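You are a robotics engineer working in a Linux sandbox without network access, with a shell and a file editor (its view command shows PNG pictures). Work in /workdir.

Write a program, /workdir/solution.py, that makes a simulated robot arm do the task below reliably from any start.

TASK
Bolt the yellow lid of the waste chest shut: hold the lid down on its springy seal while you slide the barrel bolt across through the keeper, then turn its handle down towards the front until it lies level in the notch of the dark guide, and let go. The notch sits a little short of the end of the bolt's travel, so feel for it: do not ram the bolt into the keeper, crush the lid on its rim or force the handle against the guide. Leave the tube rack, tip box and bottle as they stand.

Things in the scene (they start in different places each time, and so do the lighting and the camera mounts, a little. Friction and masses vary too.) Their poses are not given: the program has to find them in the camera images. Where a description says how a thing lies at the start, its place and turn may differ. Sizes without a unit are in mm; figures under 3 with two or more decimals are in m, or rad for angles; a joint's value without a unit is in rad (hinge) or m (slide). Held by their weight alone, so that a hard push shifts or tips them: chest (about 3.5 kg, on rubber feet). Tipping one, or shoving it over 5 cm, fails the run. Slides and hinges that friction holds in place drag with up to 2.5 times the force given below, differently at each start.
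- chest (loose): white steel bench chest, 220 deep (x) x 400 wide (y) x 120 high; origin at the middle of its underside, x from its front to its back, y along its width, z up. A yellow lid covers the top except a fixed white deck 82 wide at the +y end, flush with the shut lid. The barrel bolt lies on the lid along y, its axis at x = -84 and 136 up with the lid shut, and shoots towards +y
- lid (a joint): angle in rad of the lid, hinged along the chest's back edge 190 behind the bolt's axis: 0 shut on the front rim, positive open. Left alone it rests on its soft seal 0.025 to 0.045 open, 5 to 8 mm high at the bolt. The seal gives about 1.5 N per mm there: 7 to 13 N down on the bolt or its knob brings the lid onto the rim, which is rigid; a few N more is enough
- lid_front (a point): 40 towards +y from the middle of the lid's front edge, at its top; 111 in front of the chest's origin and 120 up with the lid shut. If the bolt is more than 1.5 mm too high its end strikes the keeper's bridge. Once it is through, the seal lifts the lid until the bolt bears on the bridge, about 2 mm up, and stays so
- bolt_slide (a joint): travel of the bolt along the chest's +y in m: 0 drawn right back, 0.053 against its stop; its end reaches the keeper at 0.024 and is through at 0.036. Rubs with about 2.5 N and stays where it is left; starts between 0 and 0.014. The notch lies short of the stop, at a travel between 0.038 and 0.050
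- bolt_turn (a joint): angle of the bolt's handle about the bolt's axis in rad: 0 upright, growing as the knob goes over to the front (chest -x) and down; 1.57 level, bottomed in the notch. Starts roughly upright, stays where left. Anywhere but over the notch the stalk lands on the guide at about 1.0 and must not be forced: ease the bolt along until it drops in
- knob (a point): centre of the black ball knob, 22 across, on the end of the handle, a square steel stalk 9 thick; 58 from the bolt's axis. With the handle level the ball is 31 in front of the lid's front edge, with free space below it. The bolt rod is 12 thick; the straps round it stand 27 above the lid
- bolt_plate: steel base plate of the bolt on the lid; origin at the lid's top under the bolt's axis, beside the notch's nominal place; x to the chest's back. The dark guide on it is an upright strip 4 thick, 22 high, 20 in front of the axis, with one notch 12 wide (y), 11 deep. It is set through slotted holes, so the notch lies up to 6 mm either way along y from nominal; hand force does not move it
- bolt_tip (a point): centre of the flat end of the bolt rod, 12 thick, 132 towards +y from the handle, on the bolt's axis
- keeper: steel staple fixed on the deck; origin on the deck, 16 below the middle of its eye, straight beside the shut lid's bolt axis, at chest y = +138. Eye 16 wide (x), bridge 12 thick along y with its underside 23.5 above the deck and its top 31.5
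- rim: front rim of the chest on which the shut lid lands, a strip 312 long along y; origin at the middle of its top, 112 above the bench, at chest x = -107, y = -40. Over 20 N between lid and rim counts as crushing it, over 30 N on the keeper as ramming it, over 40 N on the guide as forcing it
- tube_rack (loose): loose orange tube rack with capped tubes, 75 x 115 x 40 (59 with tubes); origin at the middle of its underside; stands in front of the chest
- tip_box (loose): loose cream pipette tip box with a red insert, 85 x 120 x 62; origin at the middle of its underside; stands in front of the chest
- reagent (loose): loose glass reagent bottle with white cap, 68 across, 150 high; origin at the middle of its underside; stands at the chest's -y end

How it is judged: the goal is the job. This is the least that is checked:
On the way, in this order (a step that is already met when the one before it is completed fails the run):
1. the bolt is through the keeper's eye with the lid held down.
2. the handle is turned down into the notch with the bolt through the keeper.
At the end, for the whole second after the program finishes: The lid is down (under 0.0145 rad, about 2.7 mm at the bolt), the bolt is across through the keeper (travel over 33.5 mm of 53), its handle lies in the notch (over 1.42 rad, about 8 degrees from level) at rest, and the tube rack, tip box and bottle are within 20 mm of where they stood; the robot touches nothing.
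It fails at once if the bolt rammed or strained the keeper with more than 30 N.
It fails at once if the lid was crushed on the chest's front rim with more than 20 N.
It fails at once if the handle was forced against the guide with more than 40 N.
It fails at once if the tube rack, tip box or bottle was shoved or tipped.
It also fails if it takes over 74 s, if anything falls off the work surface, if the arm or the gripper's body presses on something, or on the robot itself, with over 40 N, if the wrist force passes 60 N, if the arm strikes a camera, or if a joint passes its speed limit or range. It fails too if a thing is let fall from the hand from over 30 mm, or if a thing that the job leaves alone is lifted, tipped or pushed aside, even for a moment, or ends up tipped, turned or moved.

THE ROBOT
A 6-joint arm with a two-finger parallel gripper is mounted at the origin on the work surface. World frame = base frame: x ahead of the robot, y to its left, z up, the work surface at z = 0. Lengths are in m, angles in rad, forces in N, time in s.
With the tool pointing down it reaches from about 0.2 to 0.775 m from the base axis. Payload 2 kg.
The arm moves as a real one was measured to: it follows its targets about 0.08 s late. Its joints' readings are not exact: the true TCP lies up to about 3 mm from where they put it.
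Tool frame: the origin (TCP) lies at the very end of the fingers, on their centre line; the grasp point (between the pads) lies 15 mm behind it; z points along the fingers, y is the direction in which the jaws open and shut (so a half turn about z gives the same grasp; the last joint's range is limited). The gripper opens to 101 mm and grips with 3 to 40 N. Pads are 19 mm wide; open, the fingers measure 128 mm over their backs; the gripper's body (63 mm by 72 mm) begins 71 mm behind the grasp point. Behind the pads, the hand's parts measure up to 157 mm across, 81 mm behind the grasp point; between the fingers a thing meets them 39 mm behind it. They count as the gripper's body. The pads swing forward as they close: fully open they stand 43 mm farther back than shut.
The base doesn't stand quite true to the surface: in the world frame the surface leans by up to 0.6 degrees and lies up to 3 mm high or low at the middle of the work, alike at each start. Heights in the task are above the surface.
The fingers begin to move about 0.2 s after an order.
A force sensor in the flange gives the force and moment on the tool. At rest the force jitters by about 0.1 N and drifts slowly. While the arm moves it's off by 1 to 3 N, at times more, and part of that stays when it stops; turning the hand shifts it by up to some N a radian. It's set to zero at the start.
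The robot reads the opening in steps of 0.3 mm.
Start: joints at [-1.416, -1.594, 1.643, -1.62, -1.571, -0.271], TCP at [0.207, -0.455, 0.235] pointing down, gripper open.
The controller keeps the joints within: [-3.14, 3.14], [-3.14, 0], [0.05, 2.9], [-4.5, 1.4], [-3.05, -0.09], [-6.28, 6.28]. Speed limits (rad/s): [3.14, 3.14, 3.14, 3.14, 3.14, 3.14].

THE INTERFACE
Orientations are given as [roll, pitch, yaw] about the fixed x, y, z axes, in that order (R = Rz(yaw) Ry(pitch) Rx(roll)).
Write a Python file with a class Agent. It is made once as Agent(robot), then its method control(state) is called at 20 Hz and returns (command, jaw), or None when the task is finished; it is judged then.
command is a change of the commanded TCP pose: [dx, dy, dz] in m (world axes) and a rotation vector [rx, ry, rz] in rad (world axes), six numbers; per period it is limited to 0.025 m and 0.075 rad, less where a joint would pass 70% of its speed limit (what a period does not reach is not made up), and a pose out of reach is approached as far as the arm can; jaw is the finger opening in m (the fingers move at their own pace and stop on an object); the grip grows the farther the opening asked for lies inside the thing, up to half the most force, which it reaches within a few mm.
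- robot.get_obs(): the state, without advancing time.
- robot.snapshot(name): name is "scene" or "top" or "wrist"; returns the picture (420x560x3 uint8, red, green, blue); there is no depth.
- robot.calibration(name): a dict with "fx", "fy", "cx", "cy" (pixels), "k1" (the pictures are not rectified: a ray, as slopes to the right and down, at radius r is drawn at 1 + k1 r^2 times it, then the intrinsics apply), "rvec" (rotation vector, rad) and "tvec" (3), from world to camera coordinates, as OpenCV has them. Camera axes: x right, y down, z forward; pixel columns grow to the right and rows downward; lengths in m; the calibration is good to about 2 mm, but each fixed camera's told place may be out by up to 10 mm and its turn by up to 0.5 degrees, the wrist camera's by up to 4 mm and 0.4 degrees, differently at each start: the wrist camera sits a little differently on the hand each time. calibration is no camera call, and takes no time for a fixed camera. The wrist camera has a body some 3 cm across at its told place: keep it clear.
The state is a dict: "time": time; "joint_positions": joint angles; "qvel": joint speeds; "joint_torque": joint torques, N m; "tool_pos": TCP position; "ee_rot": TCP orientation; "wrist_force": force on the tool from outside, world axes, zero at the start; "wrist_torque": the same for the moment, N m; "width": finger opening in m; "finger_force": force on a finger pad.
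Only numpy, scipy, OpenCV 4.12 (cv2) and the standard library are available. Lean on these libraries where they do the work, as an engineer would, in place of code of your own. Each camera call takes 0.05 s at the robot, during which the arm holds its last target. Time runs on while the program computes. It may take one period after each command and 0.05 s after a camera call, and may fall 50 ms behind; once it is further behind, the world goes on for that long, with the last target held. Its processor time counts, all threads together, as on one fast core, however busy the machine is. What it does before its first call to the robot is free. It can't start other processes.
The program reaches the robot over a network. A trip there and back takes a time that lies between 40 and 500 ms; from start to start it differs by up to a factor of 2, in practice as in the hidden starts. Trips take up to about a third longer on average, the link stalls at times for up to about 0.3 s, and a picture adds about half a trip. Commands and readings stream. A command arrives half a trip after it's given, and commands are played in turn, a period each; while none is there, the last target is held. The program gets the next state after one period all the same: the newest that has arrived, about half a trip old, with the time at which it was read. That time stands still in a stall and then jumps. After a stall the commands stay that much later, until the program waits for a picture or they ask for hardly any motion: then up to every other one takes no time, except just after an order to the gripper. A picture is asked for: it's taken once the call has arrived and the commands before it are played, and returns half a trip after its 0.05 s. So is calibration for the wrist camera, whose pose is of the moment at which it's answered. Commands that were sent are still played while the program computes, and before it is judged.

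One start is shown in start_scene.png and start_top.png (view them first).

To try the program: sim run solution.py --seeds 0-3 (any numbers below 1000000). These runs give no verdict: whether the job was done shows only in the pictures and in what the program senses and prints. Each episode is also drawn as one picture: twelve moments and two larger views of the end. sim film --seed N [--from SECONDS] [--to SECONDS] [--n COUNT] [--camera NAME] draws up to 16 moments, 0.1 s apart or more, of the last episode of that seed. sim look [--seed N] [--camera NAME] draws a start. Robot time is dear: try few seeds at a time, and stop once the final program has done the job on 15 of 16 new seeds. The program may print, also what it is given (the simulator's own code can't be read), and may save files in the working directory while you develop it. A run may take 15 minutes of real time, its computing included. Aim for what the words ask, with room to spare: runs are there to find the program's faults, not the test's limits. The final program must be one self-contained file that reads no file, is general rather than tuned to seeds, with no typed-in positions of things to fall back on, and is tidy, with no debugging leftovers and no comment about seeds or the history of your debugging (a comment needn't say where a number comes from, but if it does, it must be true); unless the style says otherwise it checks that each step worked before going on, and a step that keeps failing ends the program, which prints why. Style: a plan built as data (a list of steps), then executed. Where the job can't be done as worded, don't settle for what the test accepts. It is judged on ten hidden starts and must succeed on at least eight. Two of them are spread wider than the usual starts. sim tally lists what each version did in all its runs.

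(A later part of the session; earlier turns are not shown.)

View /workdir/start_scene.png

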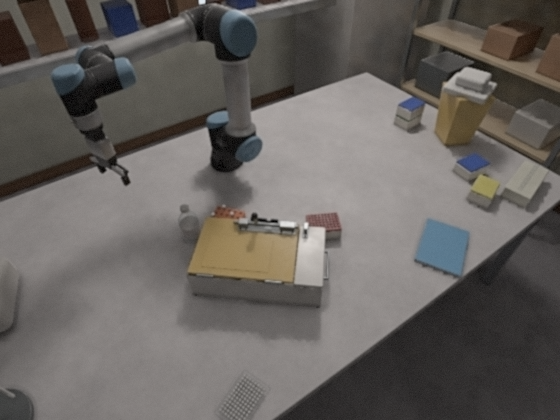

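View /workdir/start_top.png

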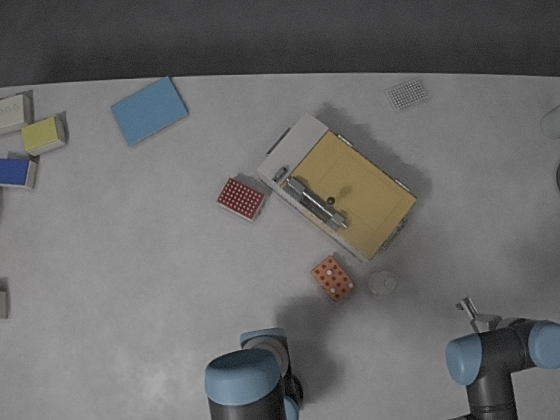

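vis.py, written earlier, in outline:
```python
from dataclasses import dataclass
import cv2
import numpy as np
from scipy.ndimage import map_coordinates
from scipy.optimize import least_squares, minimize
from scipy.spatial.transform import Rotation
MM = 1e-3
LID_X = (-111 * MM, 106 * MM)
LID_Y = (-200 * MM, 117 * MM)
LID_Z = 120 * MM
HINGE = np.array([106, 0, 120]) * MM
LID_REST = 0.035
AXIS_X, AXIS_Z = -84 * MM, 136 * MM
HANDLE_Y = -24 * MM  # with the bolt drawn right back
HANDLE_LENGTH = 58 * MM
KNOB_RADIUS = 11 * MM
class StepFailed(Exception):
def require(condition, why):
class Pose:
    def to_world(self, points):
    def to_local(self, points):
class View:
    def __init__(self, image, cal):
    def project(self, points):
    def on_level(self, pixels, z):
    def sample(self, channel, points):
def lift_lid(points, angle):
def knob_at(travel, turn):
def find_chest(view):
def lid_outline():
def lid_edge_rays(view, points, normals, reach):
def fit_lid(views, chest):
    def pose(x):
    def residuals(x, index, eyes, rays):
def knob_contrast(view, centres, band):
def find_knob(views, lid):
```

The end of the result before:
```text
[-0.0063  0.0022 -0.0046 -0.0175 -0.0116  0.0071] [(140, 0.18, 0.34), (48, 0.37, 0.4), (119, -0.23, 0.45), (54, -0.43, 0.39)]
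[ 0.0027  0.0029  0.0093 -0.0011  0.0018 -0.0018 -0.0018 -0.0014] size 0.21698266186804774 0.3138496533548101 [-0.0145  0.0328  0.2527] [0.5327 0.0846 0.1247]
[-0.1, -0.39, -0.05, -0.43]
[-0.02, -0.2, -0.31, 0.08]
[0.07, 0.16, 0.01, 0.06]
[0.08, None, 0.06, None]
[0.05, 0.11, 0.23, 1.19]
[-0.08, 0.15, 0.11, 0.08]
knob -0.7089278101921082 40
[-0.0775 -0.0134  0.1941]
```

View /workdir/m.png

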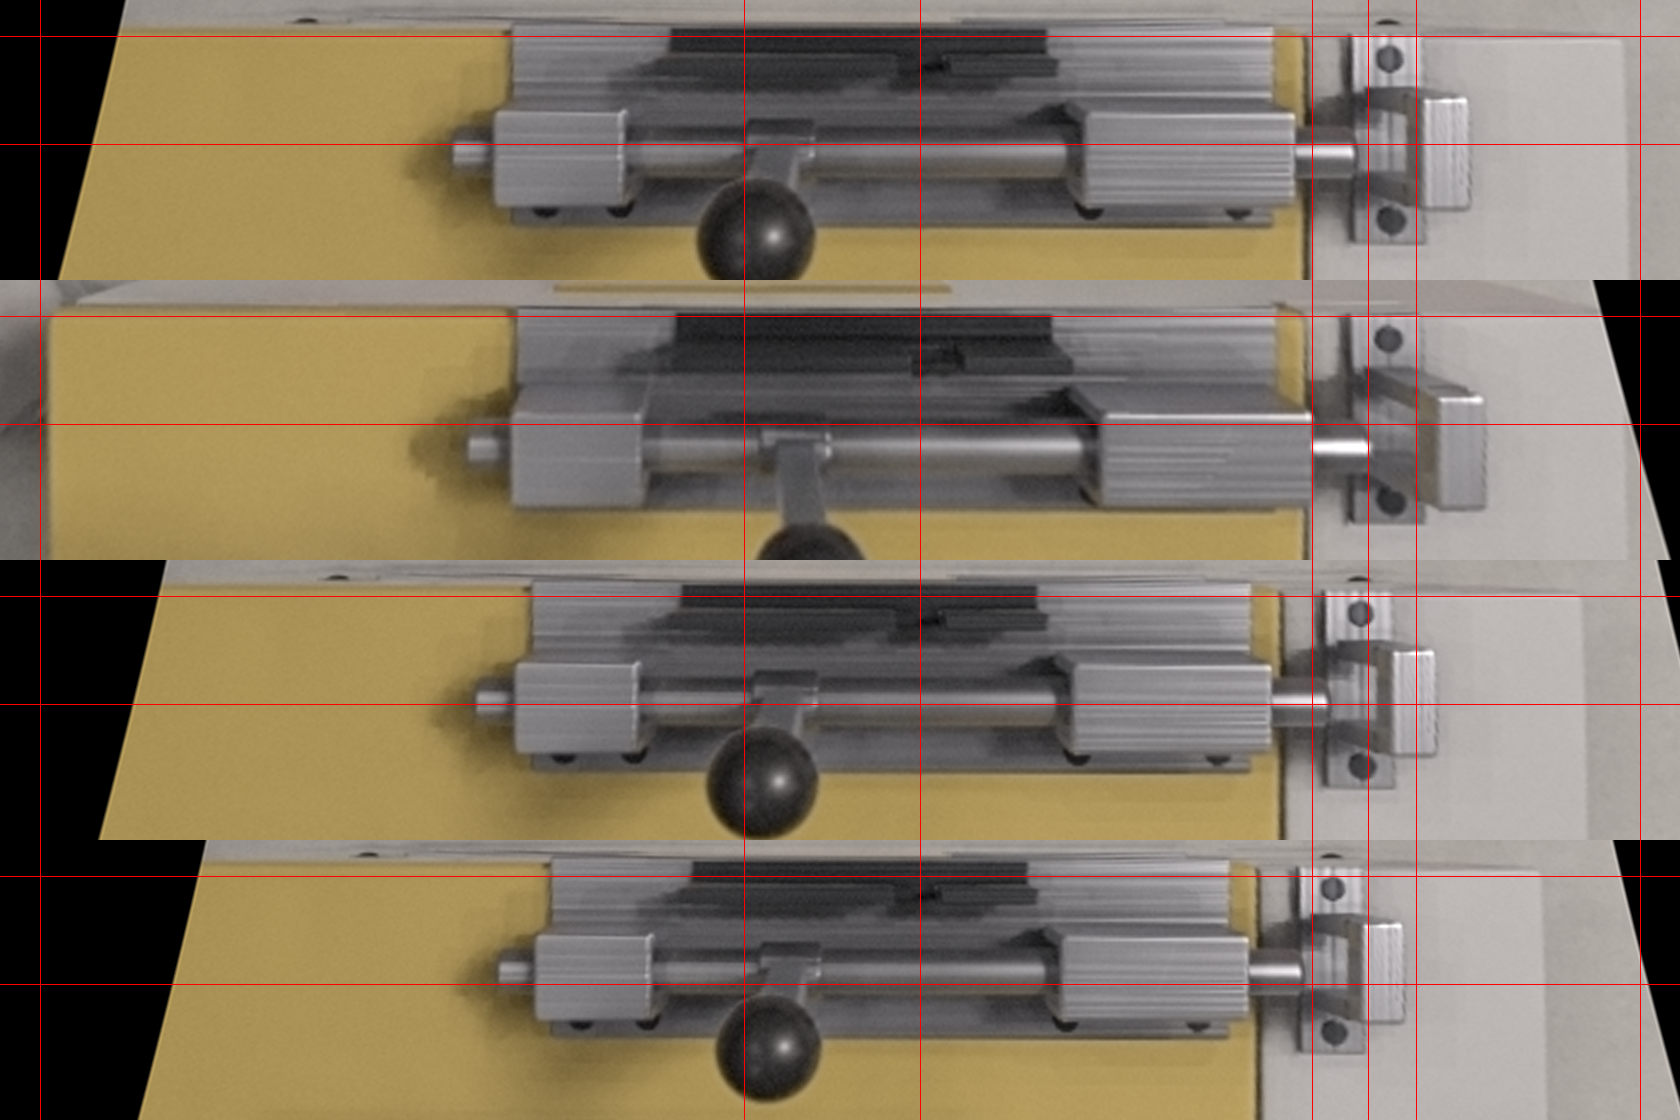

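```bash
cd /workdir; sed -i 's/^LID_X = .*/LID_X = (-112 * MM, 105 * MM)/; s/^LID_Y = .*/LID_Y = (-199 * MM, 115.5 * MM)/' vis.py
cat >> vis.py <<'E'


def camera_error(view, tool):
    """Shift that brings the wrist camera's told place in line with the finger ends it sees."""
    ends = tool.to_world(FINGER_ENDS)
    seen = []
    for column, row in np.round(view.project(ends)).astype(int):
        left, top = column - 32, row - 20
        patch = view.grey[top:top + 45, left:left + 65]
        _, dark = cv2.threshold(patch.astype(np.uint8), 0, 1, cv2.THRESH_BINARY_INV | cv2.THRESH_OTSU)
        _, labels = cv2.connectedComponents(dark)
        require(dark[-1].any(), "a finger is not in sight")
        finger = labels == np.bincount(labels[-1][dark[-1] > 0]).argmax()
        end = np.argmax(finger.sum(axis=1) > 12)
        columns = np.nonzero(finger[end + 2:end + 5])[1]
        require(end > 0 and 20 < len(columns) / 3 < 40, "a finger does not stand out from the lid")
        seen.append((left + columns.mean(), top + end - 0.5))
    slopes = cv2.undistortPoints(np.reshape(seen, (-1, 1, 2)), view.matrix, view.distortion).reshape(-1, 2)
    told = view.pose.to_local(ends)
    print('fingers',seen,told[:, :2] - slopes * told[:, 2:]) #DBG
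    return view.pose.rot.apply(np.r_[np.mean(told[:, :2] - slopes * told[:, 2:], axis=0), 0])
E
sed -i 's/^KNOB_RADIUS.*/&\nFINGER_ENDS = np.array([[10, -31, -7.7], [10, 31, -7.7]]) * MM/' vis.py
python3 - <<'E'
from vis import *
import pickle
D=pickle.load(open('d/ex1.pkl','rb'))[0]
for i in (3,4,8):
    d=D[i];print(camera_error(View(d[1],d[2]),Pose(d[3]['tool_pos'],Rotation.from_euler('xyz',d[3]['ee_rot']))))
E
cat vis.py > ex2.py; cat >> ex2.py <<'E'
import pickle
class Agent:
    def __init__(s,r): s.r=r; s.g=s.run0(); s.jaw=0.05; s.D=[]; s.L=[]; s.tag=''; s.p=np.zeros(3); s.f0=np.zeros(3); s.C=Rotation.identity()
    def control(s,st):
        s.st=st; s.L.append((s.tag,st,s.p.copy()))
        return next(s.g,None)
    def snap(s,n):
        im=s.r.snapshot(n); c=s.r.calibration(n); s.D.append((n,im,c,s.r.get_obs())); return View(im,c)
    def move(s,p,R,T):
        n=int(T*20); dp=p-s.p; dr=(R*s.R.inv()).as_rotvec()
        u=np.linspace(0,1,n+1); u=np.diff(u*u*(3-2*u))
        for k in u: yield np.r_[dp*k,dr*k],s.jaw
        s.p=p;s.R=R
        yield from s.wait(5)
    def wait(s,n):
        for k in range(n): yield np.zeros(6),s.jaw
    def F(s): return s.C.inv().apply(s.st['wrist_force']-s.f0)
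    def d(s,v):
        w=s.C.apply(v); s.p=s.p+w; return np.r_[w,0,0,0],s.jaw
    def run0(s):
        try: yield from s.run()
        except StepFailed as e: print(e)
        pickle.dump((s.D,s.L,s.C,s.f0,s.g0),open('d/ex2.pkl','wb'))
    def run(s):
        s.g0=0
        s.p=np.array(s.st['tool_pos']); s.R=Rotation.from_euler('xyz',s.st['ee_rot'])
        ch=find_chest(s.snap('top'))
        dn=Rotation.from_euler('xyz',[np.pi,0,np.pi]); R=ch.rot*dn
        V=[]
        for q,T in (([-.03,-.06,.29],4),([-.06,.03,.25],1.2),([-.075,-.02,.245],1)):
            yield from s.move(ch.to_world(q),R,T); V.append(s.snap('wrist'))
        e=camera_error(V[0],Pose(s.p,s.R))
        for v in V: v.pose.pos+=e
        lid=fit_lid(V,ch); k=find_knob(V,lid); l=lid.to_local(k); print(e,k,l)
        s.C=Rotation.from_euler('z',lid.rot.as_euler('xyz')[2]); R=s.C*dn
        th=np.arcsin((AXIS_X-l[0])/HANDLE_LENGTH); tr=l[1]-HANDLE_Y; print(th,tr)
        s.g0=k-[0,0,.013]; s.jaw=.04
        yield from s.move(k+[0,0,.02],R,.8)
        yield from s.move(s.g0,R,1); yield from s.wait(10)
        s.f0=s.st['wrist_force'].copy(); s.snap('wrist')
        s.tag='grip'; s.jaw=.012; yield from s.wait(25); s.snap('wrist')
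        s.tag='press'
        for i in range(150):
            if s.F()[2]>16: break
            yield s.d([0,0,-.0001])
        s.tag='hold'; yield from s.wait(30); s.snap('wrist')
        s.tag='slide'
        while tr<.037 and s.F()[1]>-16:
            tr+=.0003; yield s.d([0,.0003,0])
        s.tag='hold'; yield from s.wait(10); s.snap('wrist')
        require(tr>=.037,'blocked')
        s.tag='ease'
        for i in range(20): yield s.d([0,0,.0001])
        yield from s.wait(10)
        s.tag='turn'
        while th<1.55:
            F=s.F(); ft=F[0]*np.cos(th)+F[2]*np.sin(th)
            if ft>10 or np.linalg.norm(F)>22: break
            dt=.012 if th<.85 else .003
            yield s.d(knob_at(0.,th+dt)-knob_at(0.,th)); th+=dt
        print('th',th)
        s.tag='hold'; yield from s.wait(20); s.snap('wrist')
        s.tag='seek'
        while tr<.056 and s.F()[1]>-16:
            tr+=.00015; yield s.d([0,.00015,0])
        print('tr',tr)
        s.tag='hold'; yield from s.wait(10); s.snap('wrist')
E
sim run ex2.py --seeds 0
cat > p2.py <<'E'
import pickle,numpy as np,cv2
np.set_printoptions(precision=2,suppress=True,linewidth=150,floatmode='fixed')
D,L,C,f0,g=pickle.load(open('d/ex2.pkl','rb'))
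for t,s,p in L[::3]:
    if t: print(t,round(s['time'],2),C.inv().apply(s['tool_pos']-g)*1e3,C.inv().apply(p-s['tool_pos'])*1e3,C.inv().apply(s['wrist_force']-f0),round(s['width']*1e3,1),round(s['finger_force'],1))
I=[d[1][...,::-1] for d in D[1:]]; I+=[I[0]*0]*9
cv2.imwrite('m.png',np.vstack([np.hstack(I[i*3:i*3+3]) for i in range(3)]))
E
python3 p2.py
```

View /workdir/m.png

```text
fingers [(np.float64(218.98850574712645), np.float64(226.5)), (np.float64(361.5), np.float64(226.5))] [[-0.00242786 -0.00320843]
 [-0.00427171 -0.00325521]]
[-0.00208479 -0.00399354 -0.0011709 ]
fingers [(np.float64(218.82954545454544), np.float64(227.5)), (np.float64(361.3370786516854), np.float64(226.5))] [[-0.00235407 -0.00366144]
 [-0.00419793 -0.00326028]]
[-0.00230982 -0.00397513 -0.00125412]
fingers [(np.float64(218.82558139534882), np.float64(226.5)), (np.float64(361.5), np.float64(226.5))] [[-0.00235006 -0.00321508]
 [-0.00426854 -0.00326169]]
[-0.00210077 -0.00395584 -0.00117332]
seed 0: ran (9.05 s)
  peaks (forces smoothed over 0.04 s; joint_speed as a share of its limit): {'wrist_N': 0.41, 'joint_speed': 0.38}
  printed:
    a finger is not in sight
seed 0 drawn, picture: /workdir/pics/film_2_0.png
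1 run
```

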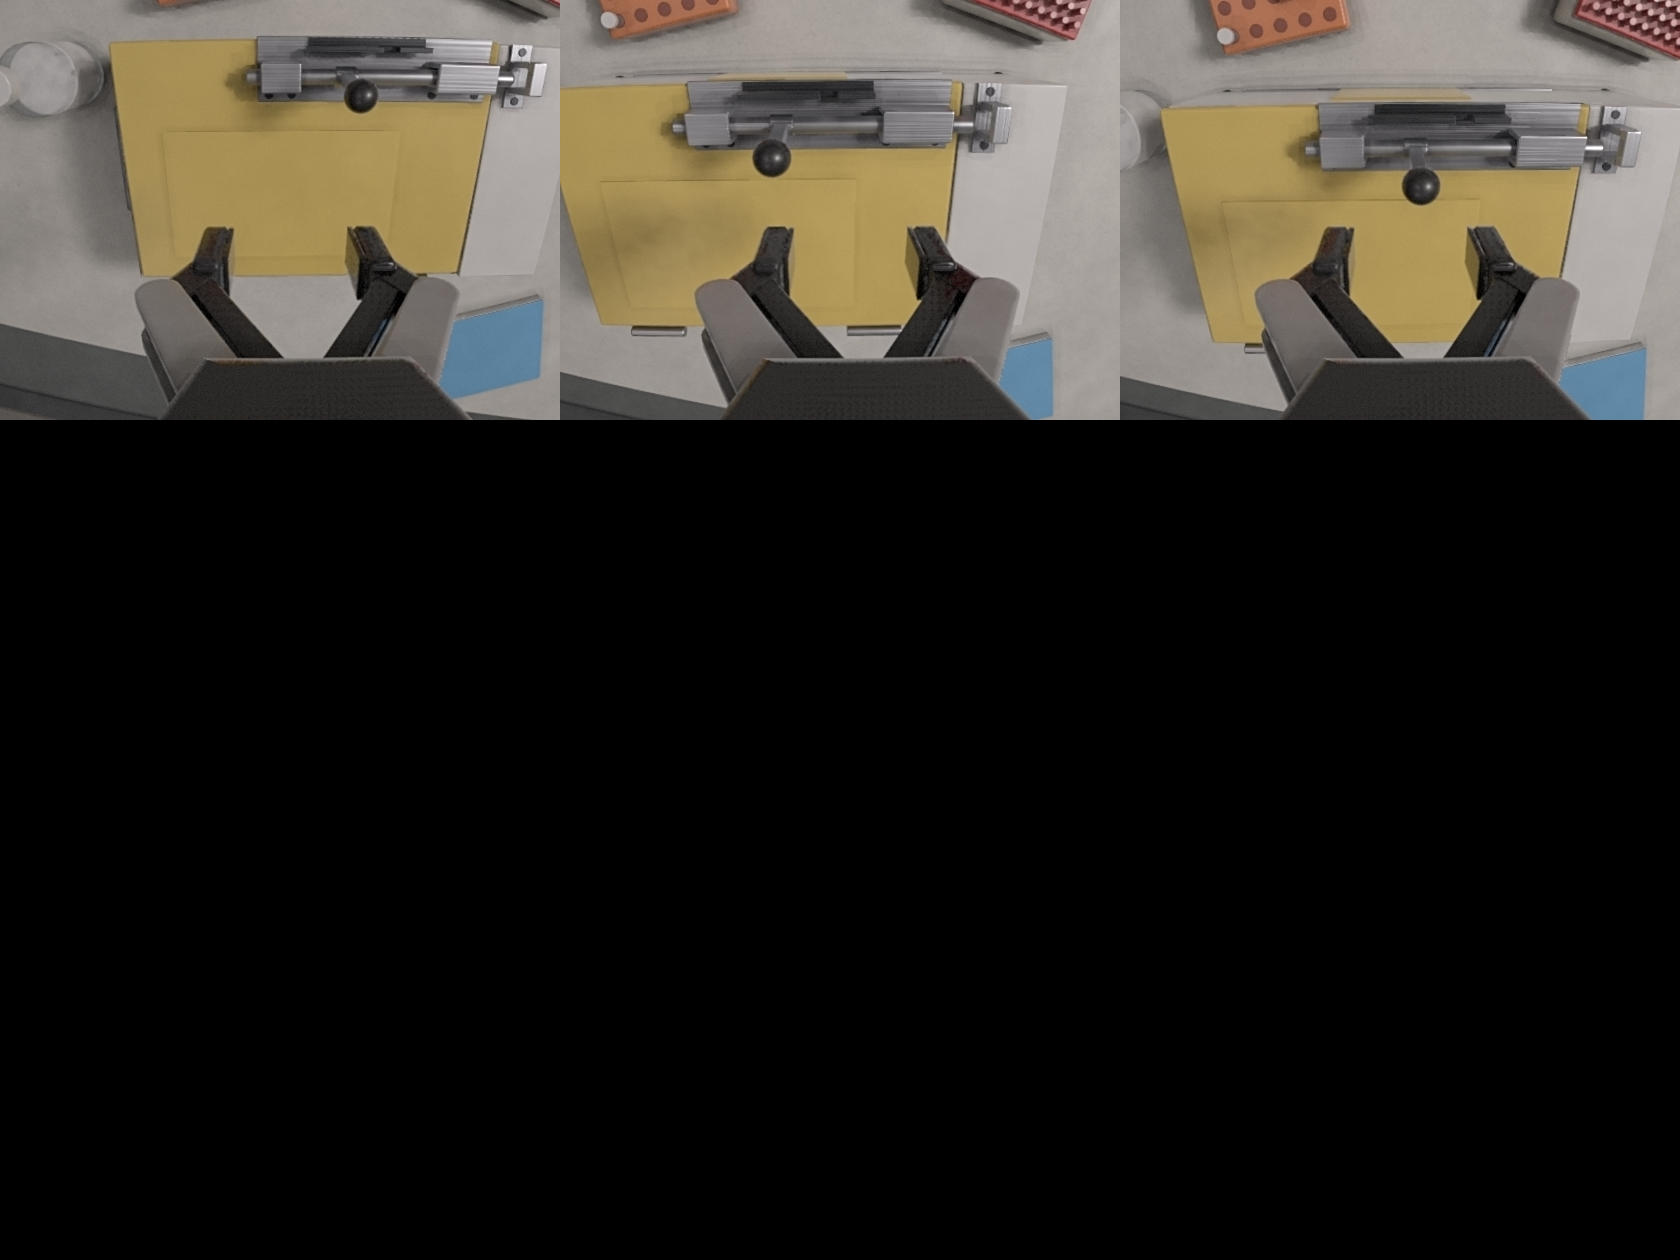

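```bash
cd /workdir; sed -i 's/camera_error(V\[0\]/camera_error(V[-1]/' ex2.py; sim run ex2.py --seeds 0; python3 p2.py
```

View /workdir/m.png

```text
seed 0: ran (44.53 s, 0.07 s of it while the program computed)
  peaks (forces smoothed over 0.04 s; joint_speed as a share of its limit): {'wrist_N': 19.42, 'joint_speed': 0.38}
  printed:
    fingers [(np.float64(218.88372093023256), np.float64(226.5)), (np.float64(361.3370786516854), np.float64(226.5))] [[-0.0023778  -0.00321017]
     [-0.00419539 -0.00325713]]
    [-0.0106 -0.0007 -0.0041 -0.0154 -0.0039  0.0044] [(72, np.float64(0.01), np.float64(0.06)), (40, np.float64(0.06), np.float64(0.5)), (63, np.float64(-0.12), np.float64(0.41)), (51, np.float64(-0.08), np.float64(0.34))]
    knob -0.7342863082885742 66
    [-0.00212155 -0.00392231 -0.00117161] [0.54144939 0.0707434  0.1997845 ] [-0.07780519 -0.01423027  0.1972354 ]
    -0.1070112409344598 0.009769732451414253
    th 1.1859887590655342
    tr 0.05611973245141403
seed 0 drawn, picture: /workdir/pics/film_3_0.png
1 run
grip 10.95 [-0.00  0.00 -0.00] [ 0.00 -0.00  0.00] [-0.21  0.01 -0.07] 40.0 0.0
grip 11.1 [-0.00  0.00 -0.00] [ 0.00 -0.00  0.00] [-0.21 -0.27 -0.22] 36.1 0.0
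grip 11.24 [-0.05  0.34 -0.01] [ 0.05 -0.34  0.01] [-1.75  2.79  0.04] 20.2 19.1
grip 11.4 [-0.06  0.35 -0.00] [ 0.06 -0.35  0.00] [-1.64  2.43  1.04] 20.2 19.1
grip 11.55 [-0.06  0.35  0.00] [ 0.06 -0.35 -0.00] [-1.19  2.65  0.85] 20.2 19.1
grip 11.7 [-0.06  0.36  0.00] [ 0.06 -0.36 -0.00] [-1.51  2.46  0.49] 20.2 19.1
grip 11.84 [-0.06  0.36  0.00] [ 0.06 -0.36 -0.00] [-1.61  2.38  0.69] 20.2 19.1
grip 12.0 [-0.06  0.35  0.00] [ 0.06 -0.35 -0.00] [-1.45  2.56  0.82] 20.2 19.1
press 12.36 [-0.06  0.36 -0.00] [ 0.06 -0.36 -0.20] [-1.36  2.37  0.50] 20.2 19.1
press 12.51 [-0.09  0.35 -0.21] [ 0.09 -0.35 -0.29] [-1.73  2.80  1.28] 20.2 19.1
press 12.66 [-0.08  0.35 -0.48] [ 0.08 -0.35 -0.32] [-1.35  2.72  2.10] 20.2 19.2
press 12.81 [-0.06  0.35 -0.75] [ 0.06 -0.35 -0.35] [-1.08  3.22  2.16] 20.2 19.2
press 12.95 [-0.03  0.34 -0.98] [ 0.03 -0.34 -0.42] [-1.61  2.67  2.50] 20.2 19.2
press 13.11 [-0.01  0.34 -1.26] [ 0.01 -0.34 -0.44] [-1.15  2.82  2.87] 20.2 19.2
press 13.25 [ 0.01  0.34 -1.51] [-0.01 -0.34 -0.49] [-1.37  2.68  3.40] 20.2 19.3
press 13.41 [ 0.04  0.34 -1.79] [-0.04 -0.34 -0.51] [-1.70  2.63  3.67] 20.2 19.3
press 13.56 [ 0.06  0.33 -2.05] [-0.06 -0.33 -0.55] [-1.76  2.91  4.16] 20.2 19.3
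press 13.71 [ 0.09  0.33 -2.32] [-0.09 -0.33 -0.58] [-1.53  2.71  4.47] 20.2 19.4
press 13.86 [ 0.11  0.33 -2.59] [-0.11 -0.33 -0.61] [-1.60  2.85  4.73] 20.2 19.4
press 14.01 [ 0.14  0.32 -2.85] [-0.14 -0.32 -0.65] [-1.53  3.29  5.31] 20.2 19.4
press 14.15 [ 0.16  0.33 -3.09] [-0.16 -0.33 -0.71] [-1.38  3.61  5.58] 20.2 19.5
press 14.3 [ 0.19  0.32 -3.36] [-0.19 -0.32 -0.74] [-1.23  3.40  6.01] 20.2 19.5
press 14.46 [ 0.22  0.32 -3.64] [-0.22 -0.32 -0.76] [-1.22  2.98  6.26] 20.2 19.5
press 14.6 [ 0.24  0.31 -3.89] [-0.24 -0.31 -0.81] [-1.13  3.35  6.76] 20.2 19.6
press 14.76 [ 0.27  0.31 -4.17] [-0.27 -0.31 -0.83] [-1.08  3.14  6.78] 20.2 19.6
press 14.91 [ 0.30  0.31 -4.43] [-0.30 -0.31 -0.87] [-1.14  3.21  7.21] 20.2 19.6
press 15.05 [ 0.33  0.31 -4.68] [-0.33 -0.31 -0.92] [-0.97  3.07  7.91] 20.2 19.6
press 15.2 [ 0.35  0.30 -4.94] [-0.35 -0.30 -0.96] [-1.29  3.05  8.20] 20.2 19.7
press 15.36 [ 0.38  0.30 -5.22] [-0.38 -0.30 -0.98] [-0.89  3.00  8.47] 20.2 19.7
press 15.51 [ 0.40  0.30 -5.47] [-0.40 -0.30 -1.03] [-1.09  3.11  8.73] 20.2 19.7
press 15.66 [ 0.43  0.29 -5.74] [-0.43 -0.29 -1.06] [-0.44  3.08  8.80] 20.2 19.8
press 15.81 [ 0.46  0.29 -6.00] [-0.46 -0.29 -1.10] [-0.57  3.10  9.51] 20.2 19.8
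press 15.96 [ 0.49  0.28 -6.26] [-0.49 -0.28 -1.14] [-0.49  3.64  9.88] 20.2 19.8
press 16.11 [ 0.52  0.29 -6.52] [-0.52 -0.29 -1.18] [-0.50  3.65 10.17] 20.2 19.9
press 16.26 [ 0.55  0.28 -6.78] [-0.55 -0.28 -1.22] [-0.28  3.83 10.84] 20.2 19.9
press 16.4 [ 0.58  0.28 -7.03] [-0.58 -0.28 -1.27] [-0.82  3.69 11.19] 20.2 19.9
press 16.56 [ 0.61  0.27 -7.28] [-0.61 -0.27 -1.32] [-0.32  3.74 11.66] 20.2 20.0
press 16.71 [ 0.78  0.26 -7.41] [-0.78 -0.26 -1.49] [ 0.35  4.35 14.15] 20.2 20.2
press 16.86 [ 0.91  0.25 -7.52] [-0.91 -0.25 -1.68] [ 0.57  4.31 15.90] 20.2 20.4
hold 17.01 [ 1.06  0.24 -7.63] [-1.06 -0.24 -1.67] [ 0.96  4.16 17.68] 20.2 20.5
hold 17.15 [ 1.09  0.24 -7.63] [-1.09 -0.24 -1.67] [ 0.58  4.18 17.69] 20.2 20.5
hold 17.31 [ 1.09  0.24 -7.63] [-1.09 -0.24 -1.67] [ 0.75  4.40 17.68] 20.2 20.5
hold 17.46 [ 1.09  0.24 -7.63] [-1.09 -0.24 -1.67] [ 0.89  4.52 17.75] 20.2 20.5
hold 17.61 [ 1.09  0.24 -7.63] [-1.09 -0.24 -1.67] [ 0.77  4.68 17.87] 20.2 20.5
hold 17.75 [ 1.09  0.24 -7.64] [-1.09 -0.24 -1.66] [ 0.90  4.37 17.64] 20.2 20.5
hold 17.9 [ 1.09  0.24 -7.63] [-1.09 -0.24 -1.67] [ 0.81  4.45 17.89] 20.2 20.5
hold 18.05 [ 1.09  0.24 -7.64] [-1.09 -0.24 -1.66] [ 0.93  4.33 17.80] 20.2 20.5
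hold 18.21 [ 1.09  0.24 -7.63] [-1.09 -0.24 -1.67] [ 0.65  4.54 17.66] 20.2 20.5
hold 18.36 [ 1.10  0.23 -7.63] [-1.10 -0.23 -1.67] [ 0.90  4.46 17.83] 20.2 20.5
slide 18.72 [ 1.09  0.25 -7.64] [-1.09  0.35 -1.66] [ 0.82  4.22 17.86] 20.2 20.5
slide 18.86 [ 1.09  0.51 -7.62] [-1.09  0.99 -1.68] [ 1.26  0.79 17.00] 20.2 20.4
slide 19.01 [ 1.08  0.83 -7.60] [-1.08  1.57 -1.70] [ 1.40 -4.00 15.69] 20.2 20.4
slide 19.17 [ 1.08  1.40 -7.59] [-1.08  1.90 -1.71] [ 1.94 -5.55 15.64] 20.2 20.4
slide 19.32 [ 1.08  2.28 -7.59] [-1.08  1.92 -1.71] [ 1.46 -5.56 15.28] 20.2 20.4
slide 19.47 [ 1.08  3.18 -7.60] [-1.08  1.92 -1.70] [ 1.25 -5.60 15.40] 20.2 20.4
slide 19.61 [ 1.07  4.03 -7.60] [-1.07  1.97 -1.70] [ 2.12 -5.23 15.34] 20.2 20.4
slide 19.77 [ 1.08  4.98 -7.60] [-1.08  1.92 -1.70] [ 1.83 -5.58 15.73] 20.2 20.4
slide 19.92 [ 1.07  5.89 -7.61] [-1.07  1.91 -1.69] [ 1.68 -5.84 15.61] 20.2 20.4
slide 20.07 [ 1.07  6.79 -7.61] [-1.07  1.91 -1.69] [ 1.90 -5.57 15.36] 20.2 20.4
slide 20.21 [ 1.07  7.64 -7.61] [-1.07  1.96 -1.69] [ 1.55 -5.42 15.40] 20.2 20.4
slide 20.37 [ 1.07  8.59 -7.61] [-1.07  1.91 -1.69] [ 1.24 -6.18 15.61] 20.2 20.4
slide 20.51 [ 1.07  9.44 -7.62] [-1.07  1.96 -1.68] [ 1.90 -5.99 14.99] 20.2 20.4
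slide 20.67 [ 1.07 10.40 -7.62] [-1.07  1.90 -1.68] [ 2.10 -5.79 14.88] 20.2 20.4
slide 20.81 [ 1.06 11.25 -7.63] [-1.06  1.95 -1.67] [ 1.31 -5.68 15.25] 20.2 20.4
slide 20.96 [ 1.06 12.10 -7.63] [-1.06  2.00 -1.67] [ 1.70 -5.82 15.23] 20.2 20.3
slide 21.11 [ 1.06 13.00 -7.63] [-1.06  2.00 -1.67] [ 1.60 -5.93 15.43] 20.2 20.3
slide 21.27 [ 1.06 13.95 -7.64] [-1.06  1.95 -1.66] [ 1.69 -5.57 15.48] 20.2 20.3
slide 21.42 [ 1.06 14.85 -7.64] [-1.06  1.95 -1.66] [ 1.60 -5.29 15.49] 20.2 20.3
slide 21.57 [ 1.05 15.76 -7.64] [-1.05  1.94 -1.66] [ 1.94 -5.28 14.65] 20.2 20.3
slide 21.72 [ 1.05 16.66 -7.65] [-1.05  1.94 -1.65] [ 1.86 -5.65 14.81] 20.2 20.3
slide 21.86 [ 1.05 17.51 -7.66] [-1.05  1.99 -1.64] [ 1.75 -5.89 15.08] 20.2 20.3
slide 22.02 [ 1.05 18.46 -7.65] [-1.05  1.94 -1.65] [ 1.62 -5.57 14.95] 20.2 20.3
slide 22.16 [ 1.04 19.32 -7.67] [-1.04  1.98 -1.63] [ 1.34 -5.50 14.86] 20.2 20.3
slide 22.31 [ 1.05 20.21 -7.66] [-1.05  1.99 -1.64] [ 1.54 -5.54 14.88] 20.2 20.3
slide 22.46 [ 1.05 21.12 -7.67] [-1.05  1.98 -1.63] [ 1.73 -5.25 14.94] 20.2 20.3
slide 22.61 [ 1.05 22.02 -7.67] [-1.05  1.98 -1.63] [ 1.05 -5.62 14.98] 20.2 20.3
slide 22.77 [ 1.04 22.97 -7.67] [-1.04  1.93 -1.63] [ 1.53 -5.78 14.94] 20.2 20.3
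slide 22.92 [ 1.04 23.87 -7.68] [-1.04  1.93 -1.62] [ 1.59 -5.54 15.05] 20.2 20.3
slide 23.06 [ 1.04 24.72 -7.67] [-1.04  1.98 -1.63] [ 1.09 -6.19 15.17] 20.2 20.3
hold 23.21 [ 1.04 25.63 -7.68] [-1.04  1.67 -1.62] [ 1.27 -5.54 14.82] 20.2 20.3
hold 23.36 [ 1.04 26.22 -7.68] [-1.04  1.08 -1.62] [ 1.45 -5.56 14.83] 20.2 20.3
hold 23.52 [ 1.04 26.24 -7.68] [-1.04  1.06 -1.62] [ 1.26 -5.28 14.78] 20.2 20.3
hold 23.67 [ 1.04 26.24 -7.68] [-1.04  1.06 -1.62] [ 1.25 -5.55 14.59] 20.2 20.3
ease 24.04 [ 1.03 26.25 -7.65] [-1.03  1.05 -1.35] [ 1.61 -5.52 13.76] 20.2 20.2
ease 24.06 [ 1.02 26.25 -7.64] [-1.02  1.05 -1.06] [ 1.76 -5.67 13.37] 20.2 20.2
ease 24.34 [ 1.00 26.28 -7.58] [-1.00  1.02 -0.82] [ 2.44 -5.97 11.99] 20.2 20.1
ease 24.48 [ 0.95 26.34 -7.40] [-0.95  0.96 -0.70] [ 3.56 -5.57  8.75] 20.2 19.8
ease 24.63 [ 0.94 26.34 -6.99] [-0.94  0.96 -0.81] [ 3.44 -5.18  8.35] 20.2 19.8
ease 24.79 [ 0.89 26.36 -6.72] [-0.89  0.94 -0.78] [ 3.02 -5.28  8.17] 20.2 19.7
ease 24.93 [ 0.87 26.36 -6.48] [-0.87  0.94 -0.82] [ 3.09 -4.97  7.66] 20.2 19.7
ease 25.08 [ 0.84 26.37 -6.27] [-0.84  0.93 -1.03] [ 3.08 -5.14  7.12] 20.2 19.7
ease 25.24 [ 0.84 26.37 -6.27] [-0.84  0.93 -1.03] [ 3.12 -5.38  7.46] 20.2 19.7
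ease 25.39 [ 0.84 26.37 -6.27] [-0.84  0.93 -1.03] [ 3.13 -5.38  7.25] 20.2 19.7
turn 25.54 [ 0.74 26.33 -6.27] [-2.82  0.97 -0.85] [ 3.43 -5.43  7.37] 20.2 19.7
turn 25.69 [-0.99 26.36 -6.10] [-3.18  0.94 -0.90] [ 3.28 -5.37  8.04] 20.2 19.7
turn 25.84 [-3.04 26.36 -5.94] [-3.21  0.94 -1.03] [ 3.63 -5.33  8.09] 20.2 19.7
turn 25.99 [-5.11 26.36 -5.88] [-3.23  0.94 -1.13] [ 3.63 -5.47  8.54] 20.2 19.7
turn 26.14 [-7.17 26.36 -5.89] [-3.25  0.94 -1.23] [ 4.22 -5.77  7.86] 20.2 19.8
turn 26.28 [-9.14 26.35 -5.97] [-3.37  0.95 -1.34] [ 3.68 -4.98  7.89] 20.2 19.8
turn 26.43 [-11.25  26.37  -6.16] [-3.33  0.93 -1.42] [ 3.15 -5.79  8.52] 20.2 19.8
turn 26.58 [-13.35  26.36  -6.42] [-3.28  0.94 -1.50] [ 2.68 -5.40  8.71] 20.2 19.9
turn 26.73 [-15.44  26.36  -6.75] [-3.24  0.94 -1.58] [ 2.64 -5.67  8.75] 20.2 19.9
turn 26.89 [-17.63  26.36  -7.18] [-3.08  0.94 -1.64] [ 2.17 -4.99  9.03] 20.2 20.0
turn 26.92 [-17.98  26.36  -7.25] [-4.74  0.94 -2.12] [ 2.26 -5.30  8.90] 20.2 20.0
turn 27.19 [-20.62  26.36  -7.89] [-4.10  0.94 -2.12] [ 1.93 -5.22  9.34] 20.2 20.1
turn 27.33 [-21.86  26.35  -8.27] [-4.82  0.95 -2.44] [ 2.02 -5.06  8.94] 20.2 20.1
turn 27.49 [-23.99  26.35  -8.92] [-4.63  0.95 -2.55] [ 1.52 -4.85 10.26] 20.2 20.2
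turn 27.64 [-26.00  26.35  -9.64] [-4.53  0.95 -2.68] [ 0.45 -4.92  9.86] 20.2 20.3
turn 27.79 [-27.97  26.36 -10.42] [-4.44  0.94 -2.81] [ 0.04 -5.14 10.20] 20.2 20.3
turn 27.93 [-29.80  26.35 -11.18] [-4.46  0.95 -3.03] [-1.04 -5.22 10.65] 20.2 20.4
turn 28.08 [-31.72  26.34 -12.07] [-4.34  0.96 -3.18] [-0.56 -5.43 11.49] 20.2 20.5
turn 28.24 [-33.73  26.34 -13.11] [-4.11  0.96 -3.25] [-2.14 -5.24 11.65] 20.2 20.7
turn 28.38 [-35.48  26.33 -14.09] [-4.08  0.97 -3.44] [-2.06 -5.37 12.70] 20.2 20.8
turn 28.42 [-35.89  26.34 -14.33] [-5.35  0.96 -4.43] [-2.88 -4.86 12.98] 20.2 20.8
turn 28.69 [-39.21  26.33 -16.48] [-3.68  0.97 -3.57] [-3.64 -4.92 13.03] 20.2 21.0
turn 28.84 [-40.50  26.34 -17.40] [-3.98  0.96 -4.00] [-4.13 -4.76 12.12] 20.2 21.0
turn 28.99 [-42.20  26.33 -18.70] [-3.82  0.97 -4.11] [-4.33 -5.63 12.48] 20.2 21.0
turn 29.13 [-43.79  26.33 -19.99] [-3.73  0.97 -4.27] [-5.49 -5.57 13.02] 20.2 21.1
turn 29.29 [-45.50  26.33 -21.51] [-3.46  0.97 -4.27] [-5.67 -5.73 11.76] 20.2 21.2
turn 29.43 [-46.99  26.34 -22.93] [-3.01  0.96 -4.02] [-6.33 -5.64 12.26] 20.2 21.2
turn 29.59 [-48.59  26.35 -24.57] [-1.75  0.95 -2.78] [-7.15 -4.58 11.30] 20.2 21.3
turn 29.74 [-49.93  26.37 -26.03] [-0.75  0.93 -1.71] [-6.32 -5.04 10.98] 20.2 21.3
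turn 29.88 [-50.35  26.38 -26.52] [-0.66  0.92 -1.63] [-7.07 -4.92 11.26] 20.2 21.4
turn 30.04 [-50.71  26.38 -26.94] [-0.63  0.92 -1.61] [-7.31 -5.32 11.39] 20.2 21.4
turn 30.15 [-50.96  26.39 -27.25] [-0.70  0.91 -1.71] [-7.20 -5.27 11.26] 20.2 21.4
turn 30.34 [-51.41  26.38 -27.78] [-0.58  0.92 -1.59] [-6.95 -5.22 10.98] 20.2 21.4
turn 30.48 [-51.74  26.39 -28.18] [-0.56  0.91 -1.60] [-7.04 -5.28 11.01] 20.2 21.4
turn 30.64 [-52.10  26.38 -28.62] [-0.52  0.92 -1.58] [-7.46 -5.28 10.98] 20.2 21.4
turn 30.79 [-52.44  26.40 -29.05] [-0.49  0.90 -1.57] [-7.65 -5.01 11.32] 20.2 21.5
turn 30.94 [-52.77  26.39 -29.48] [-0.46  0.91 -1.56] [-8.34 -5.54 11.55] 20.2 21.5
turn 31.08 [-53.09  26.40 -29.89] [-0.45  0.90 -1.58] [-8.18 -5.48 11.06] 20.2 21.5
turn 31.24 [-53.44  26.40 -30.34] [-0.40  0.90 -1.55] [-7.95 -5.23 10.74] 20.2 21.5
turn 31.39 [-53.76  26.41 -30.78] [-0.37  0.89 -1.54] [-8.07 -5.54 10.59] 20.2 21.5
turn 31.54 [-54.08  26.40 -31.22] [-0.35  0.90 -1.54] [-8.49 -5.23 11.07] 20.2 21.5
turn 31.68 [-54.38  26.40 -31.64] [-0.34  0.90 -1.56] [-8.55 -5.24 10.70] 20.2 21.6
turn 31.82 [-54.66  26.40 -32.03] [-0.34  0.90 -1.60] [-8.69 -5.35 11.05] 20.2 21.6
turn 31.82 [-54.66  26.40 -32.03] [-0.62  0.90 -2.04] [-8.69 -5.35 11.05] 20.2 21.6
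turn 32.14 [-55.33  26.42 -33.01] [-0.23  0.88 -1.50] [-9.36 -5.38 10.83] 20.2 21.6
turn 32.28 [-55.62  26.42 -33.45] [-0.20  0.88 -1.51] [-9.10 -5.30 10.51] 20.2 21.6
turn 32.44 [-55.94  26.43 -33.93] [-0.16  0.87 -1.48] [-9.63 -5.12 10.42] 20.2 21.6
turn 32.58 [-56.21  26.41 -34.36] [-0.15  0.89 -1.49] [-9.54 -5.24 10.23] 20.2 21.7
turn 32.73 [-56.50  26.43 -34.83] [-0.12  0.87 -1.48] [-9.94 -5.43 10.30] 20.2 21.7
turn 32.89 [-56.81  26.42 -35.32] [-0.07  0.88 -1.45] [-10.45  -5.38  10.64] 20.2 21.7
turn 33.03 [-57.07  26.42 -35.76] [-0.05  0.88 -1.46] [-10.57  -5.31  10.31] 20.2 21.7
turn 33.19 [-57.35  26.42 -36.25] [-0.02  0.88 -1.43] [-9.94 -5.29 10.60] 20.2 21.7
turn 33.34 [-57.60  26.43 -36.71] [-0.02  0.87 -1.44] [-9.70 -5.34 10.14] 20.2 21.7
turn 33.49 [-57.82  26.42 -37.15] [-0.04  0.88 -1.46] [-9.66 -4.96 10.15] 20.2 21.7
turn 33.64 [-58.02  26.43 -37.60] [-0.08  0.87 -1.48] [-9.16 -5.15  9.75] 20.2 21.7
turn 33.79 [-58.22  26.42 -38.04] [-0.11  0.88 -1.50] [-8.99 -5.28 10.19] 20.2 21.8
turn 33.94 [-58.41  26.41 -38.47] [-0.14  0.89 -1.54] [-8.87 -5.29 10.23] 20.2 21.8
turn 34.09 [-58.59  26.41 -38.90] [-0.18  0.89 -1.58] [-8.32 -5.29 10.50] 20.2 21.8
turn 34.24 [-58.76  26.41 -39.35] [-0.23  0.89 -1.61] [-7.87 -5.36 10.50] 20.2 21.8
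turn 34.39 [-58.95  26.41 -39.78] [-0.25  0.89 -1.66] [-8.12 -5.41 11.18] 20.2 21.9
turn 34.54 [-59.12  26.41 -40.20] [-0.29  0.89 -1.71] [-7.77 -4.91 12.11] 20.2 22.0
turn 34.68 [-59.31  26.40 -40.59] [-0.31  0.90 -1.80] [-8.17 -5.17 13.39] 20.2 22.1
turn 34.84 [-59.48  26.38 -41.02] [-0.34  0.92 -1.86] [-8.37 -4.92 13.96] 20.2 22.2
hold 34.98 [-59.63  26.38 -41.42] [-0.32  0.92 -1.78] [-8.29 -4.86 14.65] 20.2 22.3
hold 35.14 [-59.81  26.37 -41.83] [-0.14  0.93 -1.36] [-7.93 -5.06 15.13] 20.2 22.4
hold 35.28 [-59.92  26.38 -42.20] [-0.04  0.92 -1.00] [-8.55 -4.37 16.05] 20.2 22.6
hold 35.44 [-59.93  26.37 -42.22] [-0.03  0.93 -0.97] [-8.57 -4.76 16.17] 20.2 22.6
hold 35.59 [-59.93  26.37 -42.22] [-0.03  0.93 -0.97] [-8.62 -4.73 16.15] 20.2 22.6
hold 35.74 [-59.92  26.37 -42.22] [-0.03  0.93 -0.97] [-8.65 -4.92 15.85] 20.2 22.6
hold 35.89 [-59.92  26.37 -42.22] [-0.03  0.93 -0.97] [-8.39 -4.61 16.11] 20.2 22.6
seek 36.24 [-59.93  26.37 -42.22] [-0.03  1.23 -0.97] [-8.65 -4.88 16.33] 20.2 22.6
seek 36.4 [-59.92  26.57 -42.22] [-0.03  1.48 -0.98] [-8.32 -6.44 15.55] 20.2 22.6
seek 36.55 [-59.92  26.77 -42.21] [-0.03  1.73 -0.99] [-8.01 -8.01 15.08] 20.2 22.5
seek 36.69 [-59.91  27.08 -42.21] [-0.04  1.87 -0.98] [-7.91 -8.43 14.54] 20.2 22.5
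seek 36.85 [-59.92  27.59 -42.23] [-0.03  1.81 -0.96] [-8.18 -8.54 14.85] 20.2 22.5
seek 37.0 [-59.96  28.09 -42.29] [ 0.00  1.76 -0.91] [-7.64 -8.17 14.04] 20.2 22.4
seek 37.15 [-60.00  28.59 -42.34] [ 0.04  1.71 -0.85] [-8.00 -8.31 13.44] 20.2 22.4
seek 37.3 [-60.04  29.07 -42.40] [ 0.08  1.68 -0.79] [-7.87 -8.31 12.51] 20.2 22.3
seek 37.45 [-60.08  29.59 -42.48] [ 0.13  1.61 -0.72] [-7.72 -7.83 11.50] 20.2 22.2
seek 37.6 [-60.74  30.74 -43.04] [ 0.78  0.91 -0.16] [-11.08  -1.93   6.44] 20.2 21.7
seek 37.75 [-60.75  31.21 -43.10] [ 0.79  0.89 -0.10] [-11.20  -4.13   7.69] 20.2 21.8
seek 37.89 [-60.74  31.43 -43.08] [ 0.79  1.12 -0.12] [-11.12  -5.44   7.78] 20.2 21.8
seek 38.05 [-60.72  31.74 -43.06] [ 0.76  1.26 -0.14] [-11.24  -6.17   7.21] 20.2 21.8
seek 38.19 [-60.71  32.17 -43.06] [ 0.76  1.28 -0.14] [-10.90  -6.57   7.20] 20.2 21.8
seek 38.35 [-60.72  32.64 -43.06] [ 0.77  1.26 -0.13] [-10.50  -6.29   7.32] 20.2 21.8
seek 38.49 [-60.72  33.07 -43.07] [ 0.77  1.28 -0.13] [-10.60  -6.18   7.22] 20.2 21.8
seek 38.65 [-60.72  33.54 -43.06] [ 0.77  1.26 -0.13] [-10.66  -5.92   6.72] 20.2 21.8
seek 38.8 [-60.72  33.99 -43.07] [ 0.77  1.26 -0.13] [-10.56  -6.08   6.95] 20.2 21.8
seek 38.95 [-60.72  34.44 -43.07] [ 0.77  1.26 -0.13] [-10.30  -5.81   6.91] 20.2 21.8
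seek 39.1 [-60.72  34.72 -43.05] [ 0.77  1.43 -0.15] [-10.72  -7.23   7.12] 20.2 21.8
seek 39.25 [-60.71  34.94 -43.03] [ 0.76  1.66 -0.17] [-10.92  -9.09   6.73] 20.2 21.9
seek 39.4 [-60.48  35.38 -42.97] [ 0.53  1.67 -0.23] [-7.94 -9.17  5.55] 20.2 21.8
seek 39.54 [-60.35  35.72 -42.94] [ 0.40  1.78 -0.26] [-6.64 -9.81  4.72] 20.2 21.7
seek 39.69 [-60.23  36.12 -42.91] [ 0.28  1.83 -0.29] [ -5.15 -10.05   4.14] 20.2 21.7
seek 39.85 [-60.12  36.55 -42.88] [ 0.17  1.85 -0.32] [ -3.94 -10.31   3.79] 20.2 21.6
seek 40.0 [-60.03  36.99 -42.86] [ 0.08  1.86 -0.34] [ -2.81 -10.31   3.04] 20.2 21.6
seek 40.15 [-59.96  37.43 -42.84] [ 0.00  1.87 -0.36] [ -2.45 -10.40   2.32] 20.2 21.5
seek 40.29 [-59.90  37.85 -42.83] [-0.05  1.90 -0.37] [ -1.82 -10.34   2.26] 20.2 21.5
seek 40.45 [-59.85  38.33 -42.82] [-0.10  1.87 -0.37] [ -1.30 -10.41   2.09] 20.2 21.5
seek 40.6 [-59.82  38.78 -42.81] [-0.14  1.87 -0.38] [ -0.54 -10.03   1.97] 20.2 21.5
seek 40.75 [-59.79  39.23 -42.81] [-0.16  1.87 -0.39] [ -0.51 -10.55   2.03] 20.2 21.5
seek 40.9 [-59.77  39.69 -42.80] [-0.19  1.86 -0.39] [ -0.30 -10.34   2.02] 20.2 21.5
seek 41.05 [-59.75  40.14 -42.80] [-0.21  1.86 -0.39] [ -0.23 -10.51   1.69] 20.2 21.4
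seek 41.2 [-59.74  40.59 -42.81] [-0.21  1.86 -0.39] [  0.14 -10.35   1.45] 20.2 21.4
seek 41.35 [-59.73  41.04 -42.80] [-0.22  1.86 -0.39] [  0.45 -10.71   1.08] 20.2 21.4
seek 41.49 [-59.72  41.46 -42.80] [-0.23  1.89 -0.39] [  0.41 -10.49   1.06] 20.2 21.4
seek 41.64 [-59.71  41.91 -42.80] [-0.24  1.89 -0.40] [  0.29 -10.48   1.38] 20.2 21.4
seek 41.79 [-59.71  42.36 -42.80] [-0.24  1.89 -0.40] [  0.19 -10.36   1.27] 20.2 21.4
seek 41.95 [-59.71  42.84 -42.80] [-0.24  1.86 -0.39] [  0.51 -10.94   1.18] 20.2 21.4
seek 42.1 [-59.70  43.28 -42.80] [-0.25  1.87 -0.40] [  0.61 -10.89   0.95] 20.2 21.4
seek 42.24 [-59.75  43.72 -42.82] [-0.21  1.88 -0.38] [  0.54 -10.78   1.01] 20.2 21.4
seek 42.4 [-59.74  44.20 -42.82] [-0.22  1.85 -0.38] [  0.17 -10.79   1.22] 20.2 21.4
hold 42.55 [-59.73  44.65 -42.82] [-0.22  1.70 -0.38] [  0.21 -10.85   1.52] 20.2 21.4
hold 42.7 [-59.72  44.93 -42.82] [-0.23  1.42 -0.38] [  0.56 -10.93   1.27] 20.2 21.4
hold 42.85 [-59.72  44.93 -42.81] [-0.23  1.42 -0.39] [  0.48 -11.02   1.22] 20.2 21.4
hold 42.99 [-59.72  44.93 -42.82] [-0.23  1.42 -0.38] [  0.53 -10.71   1.18] 20.2 21.4
```

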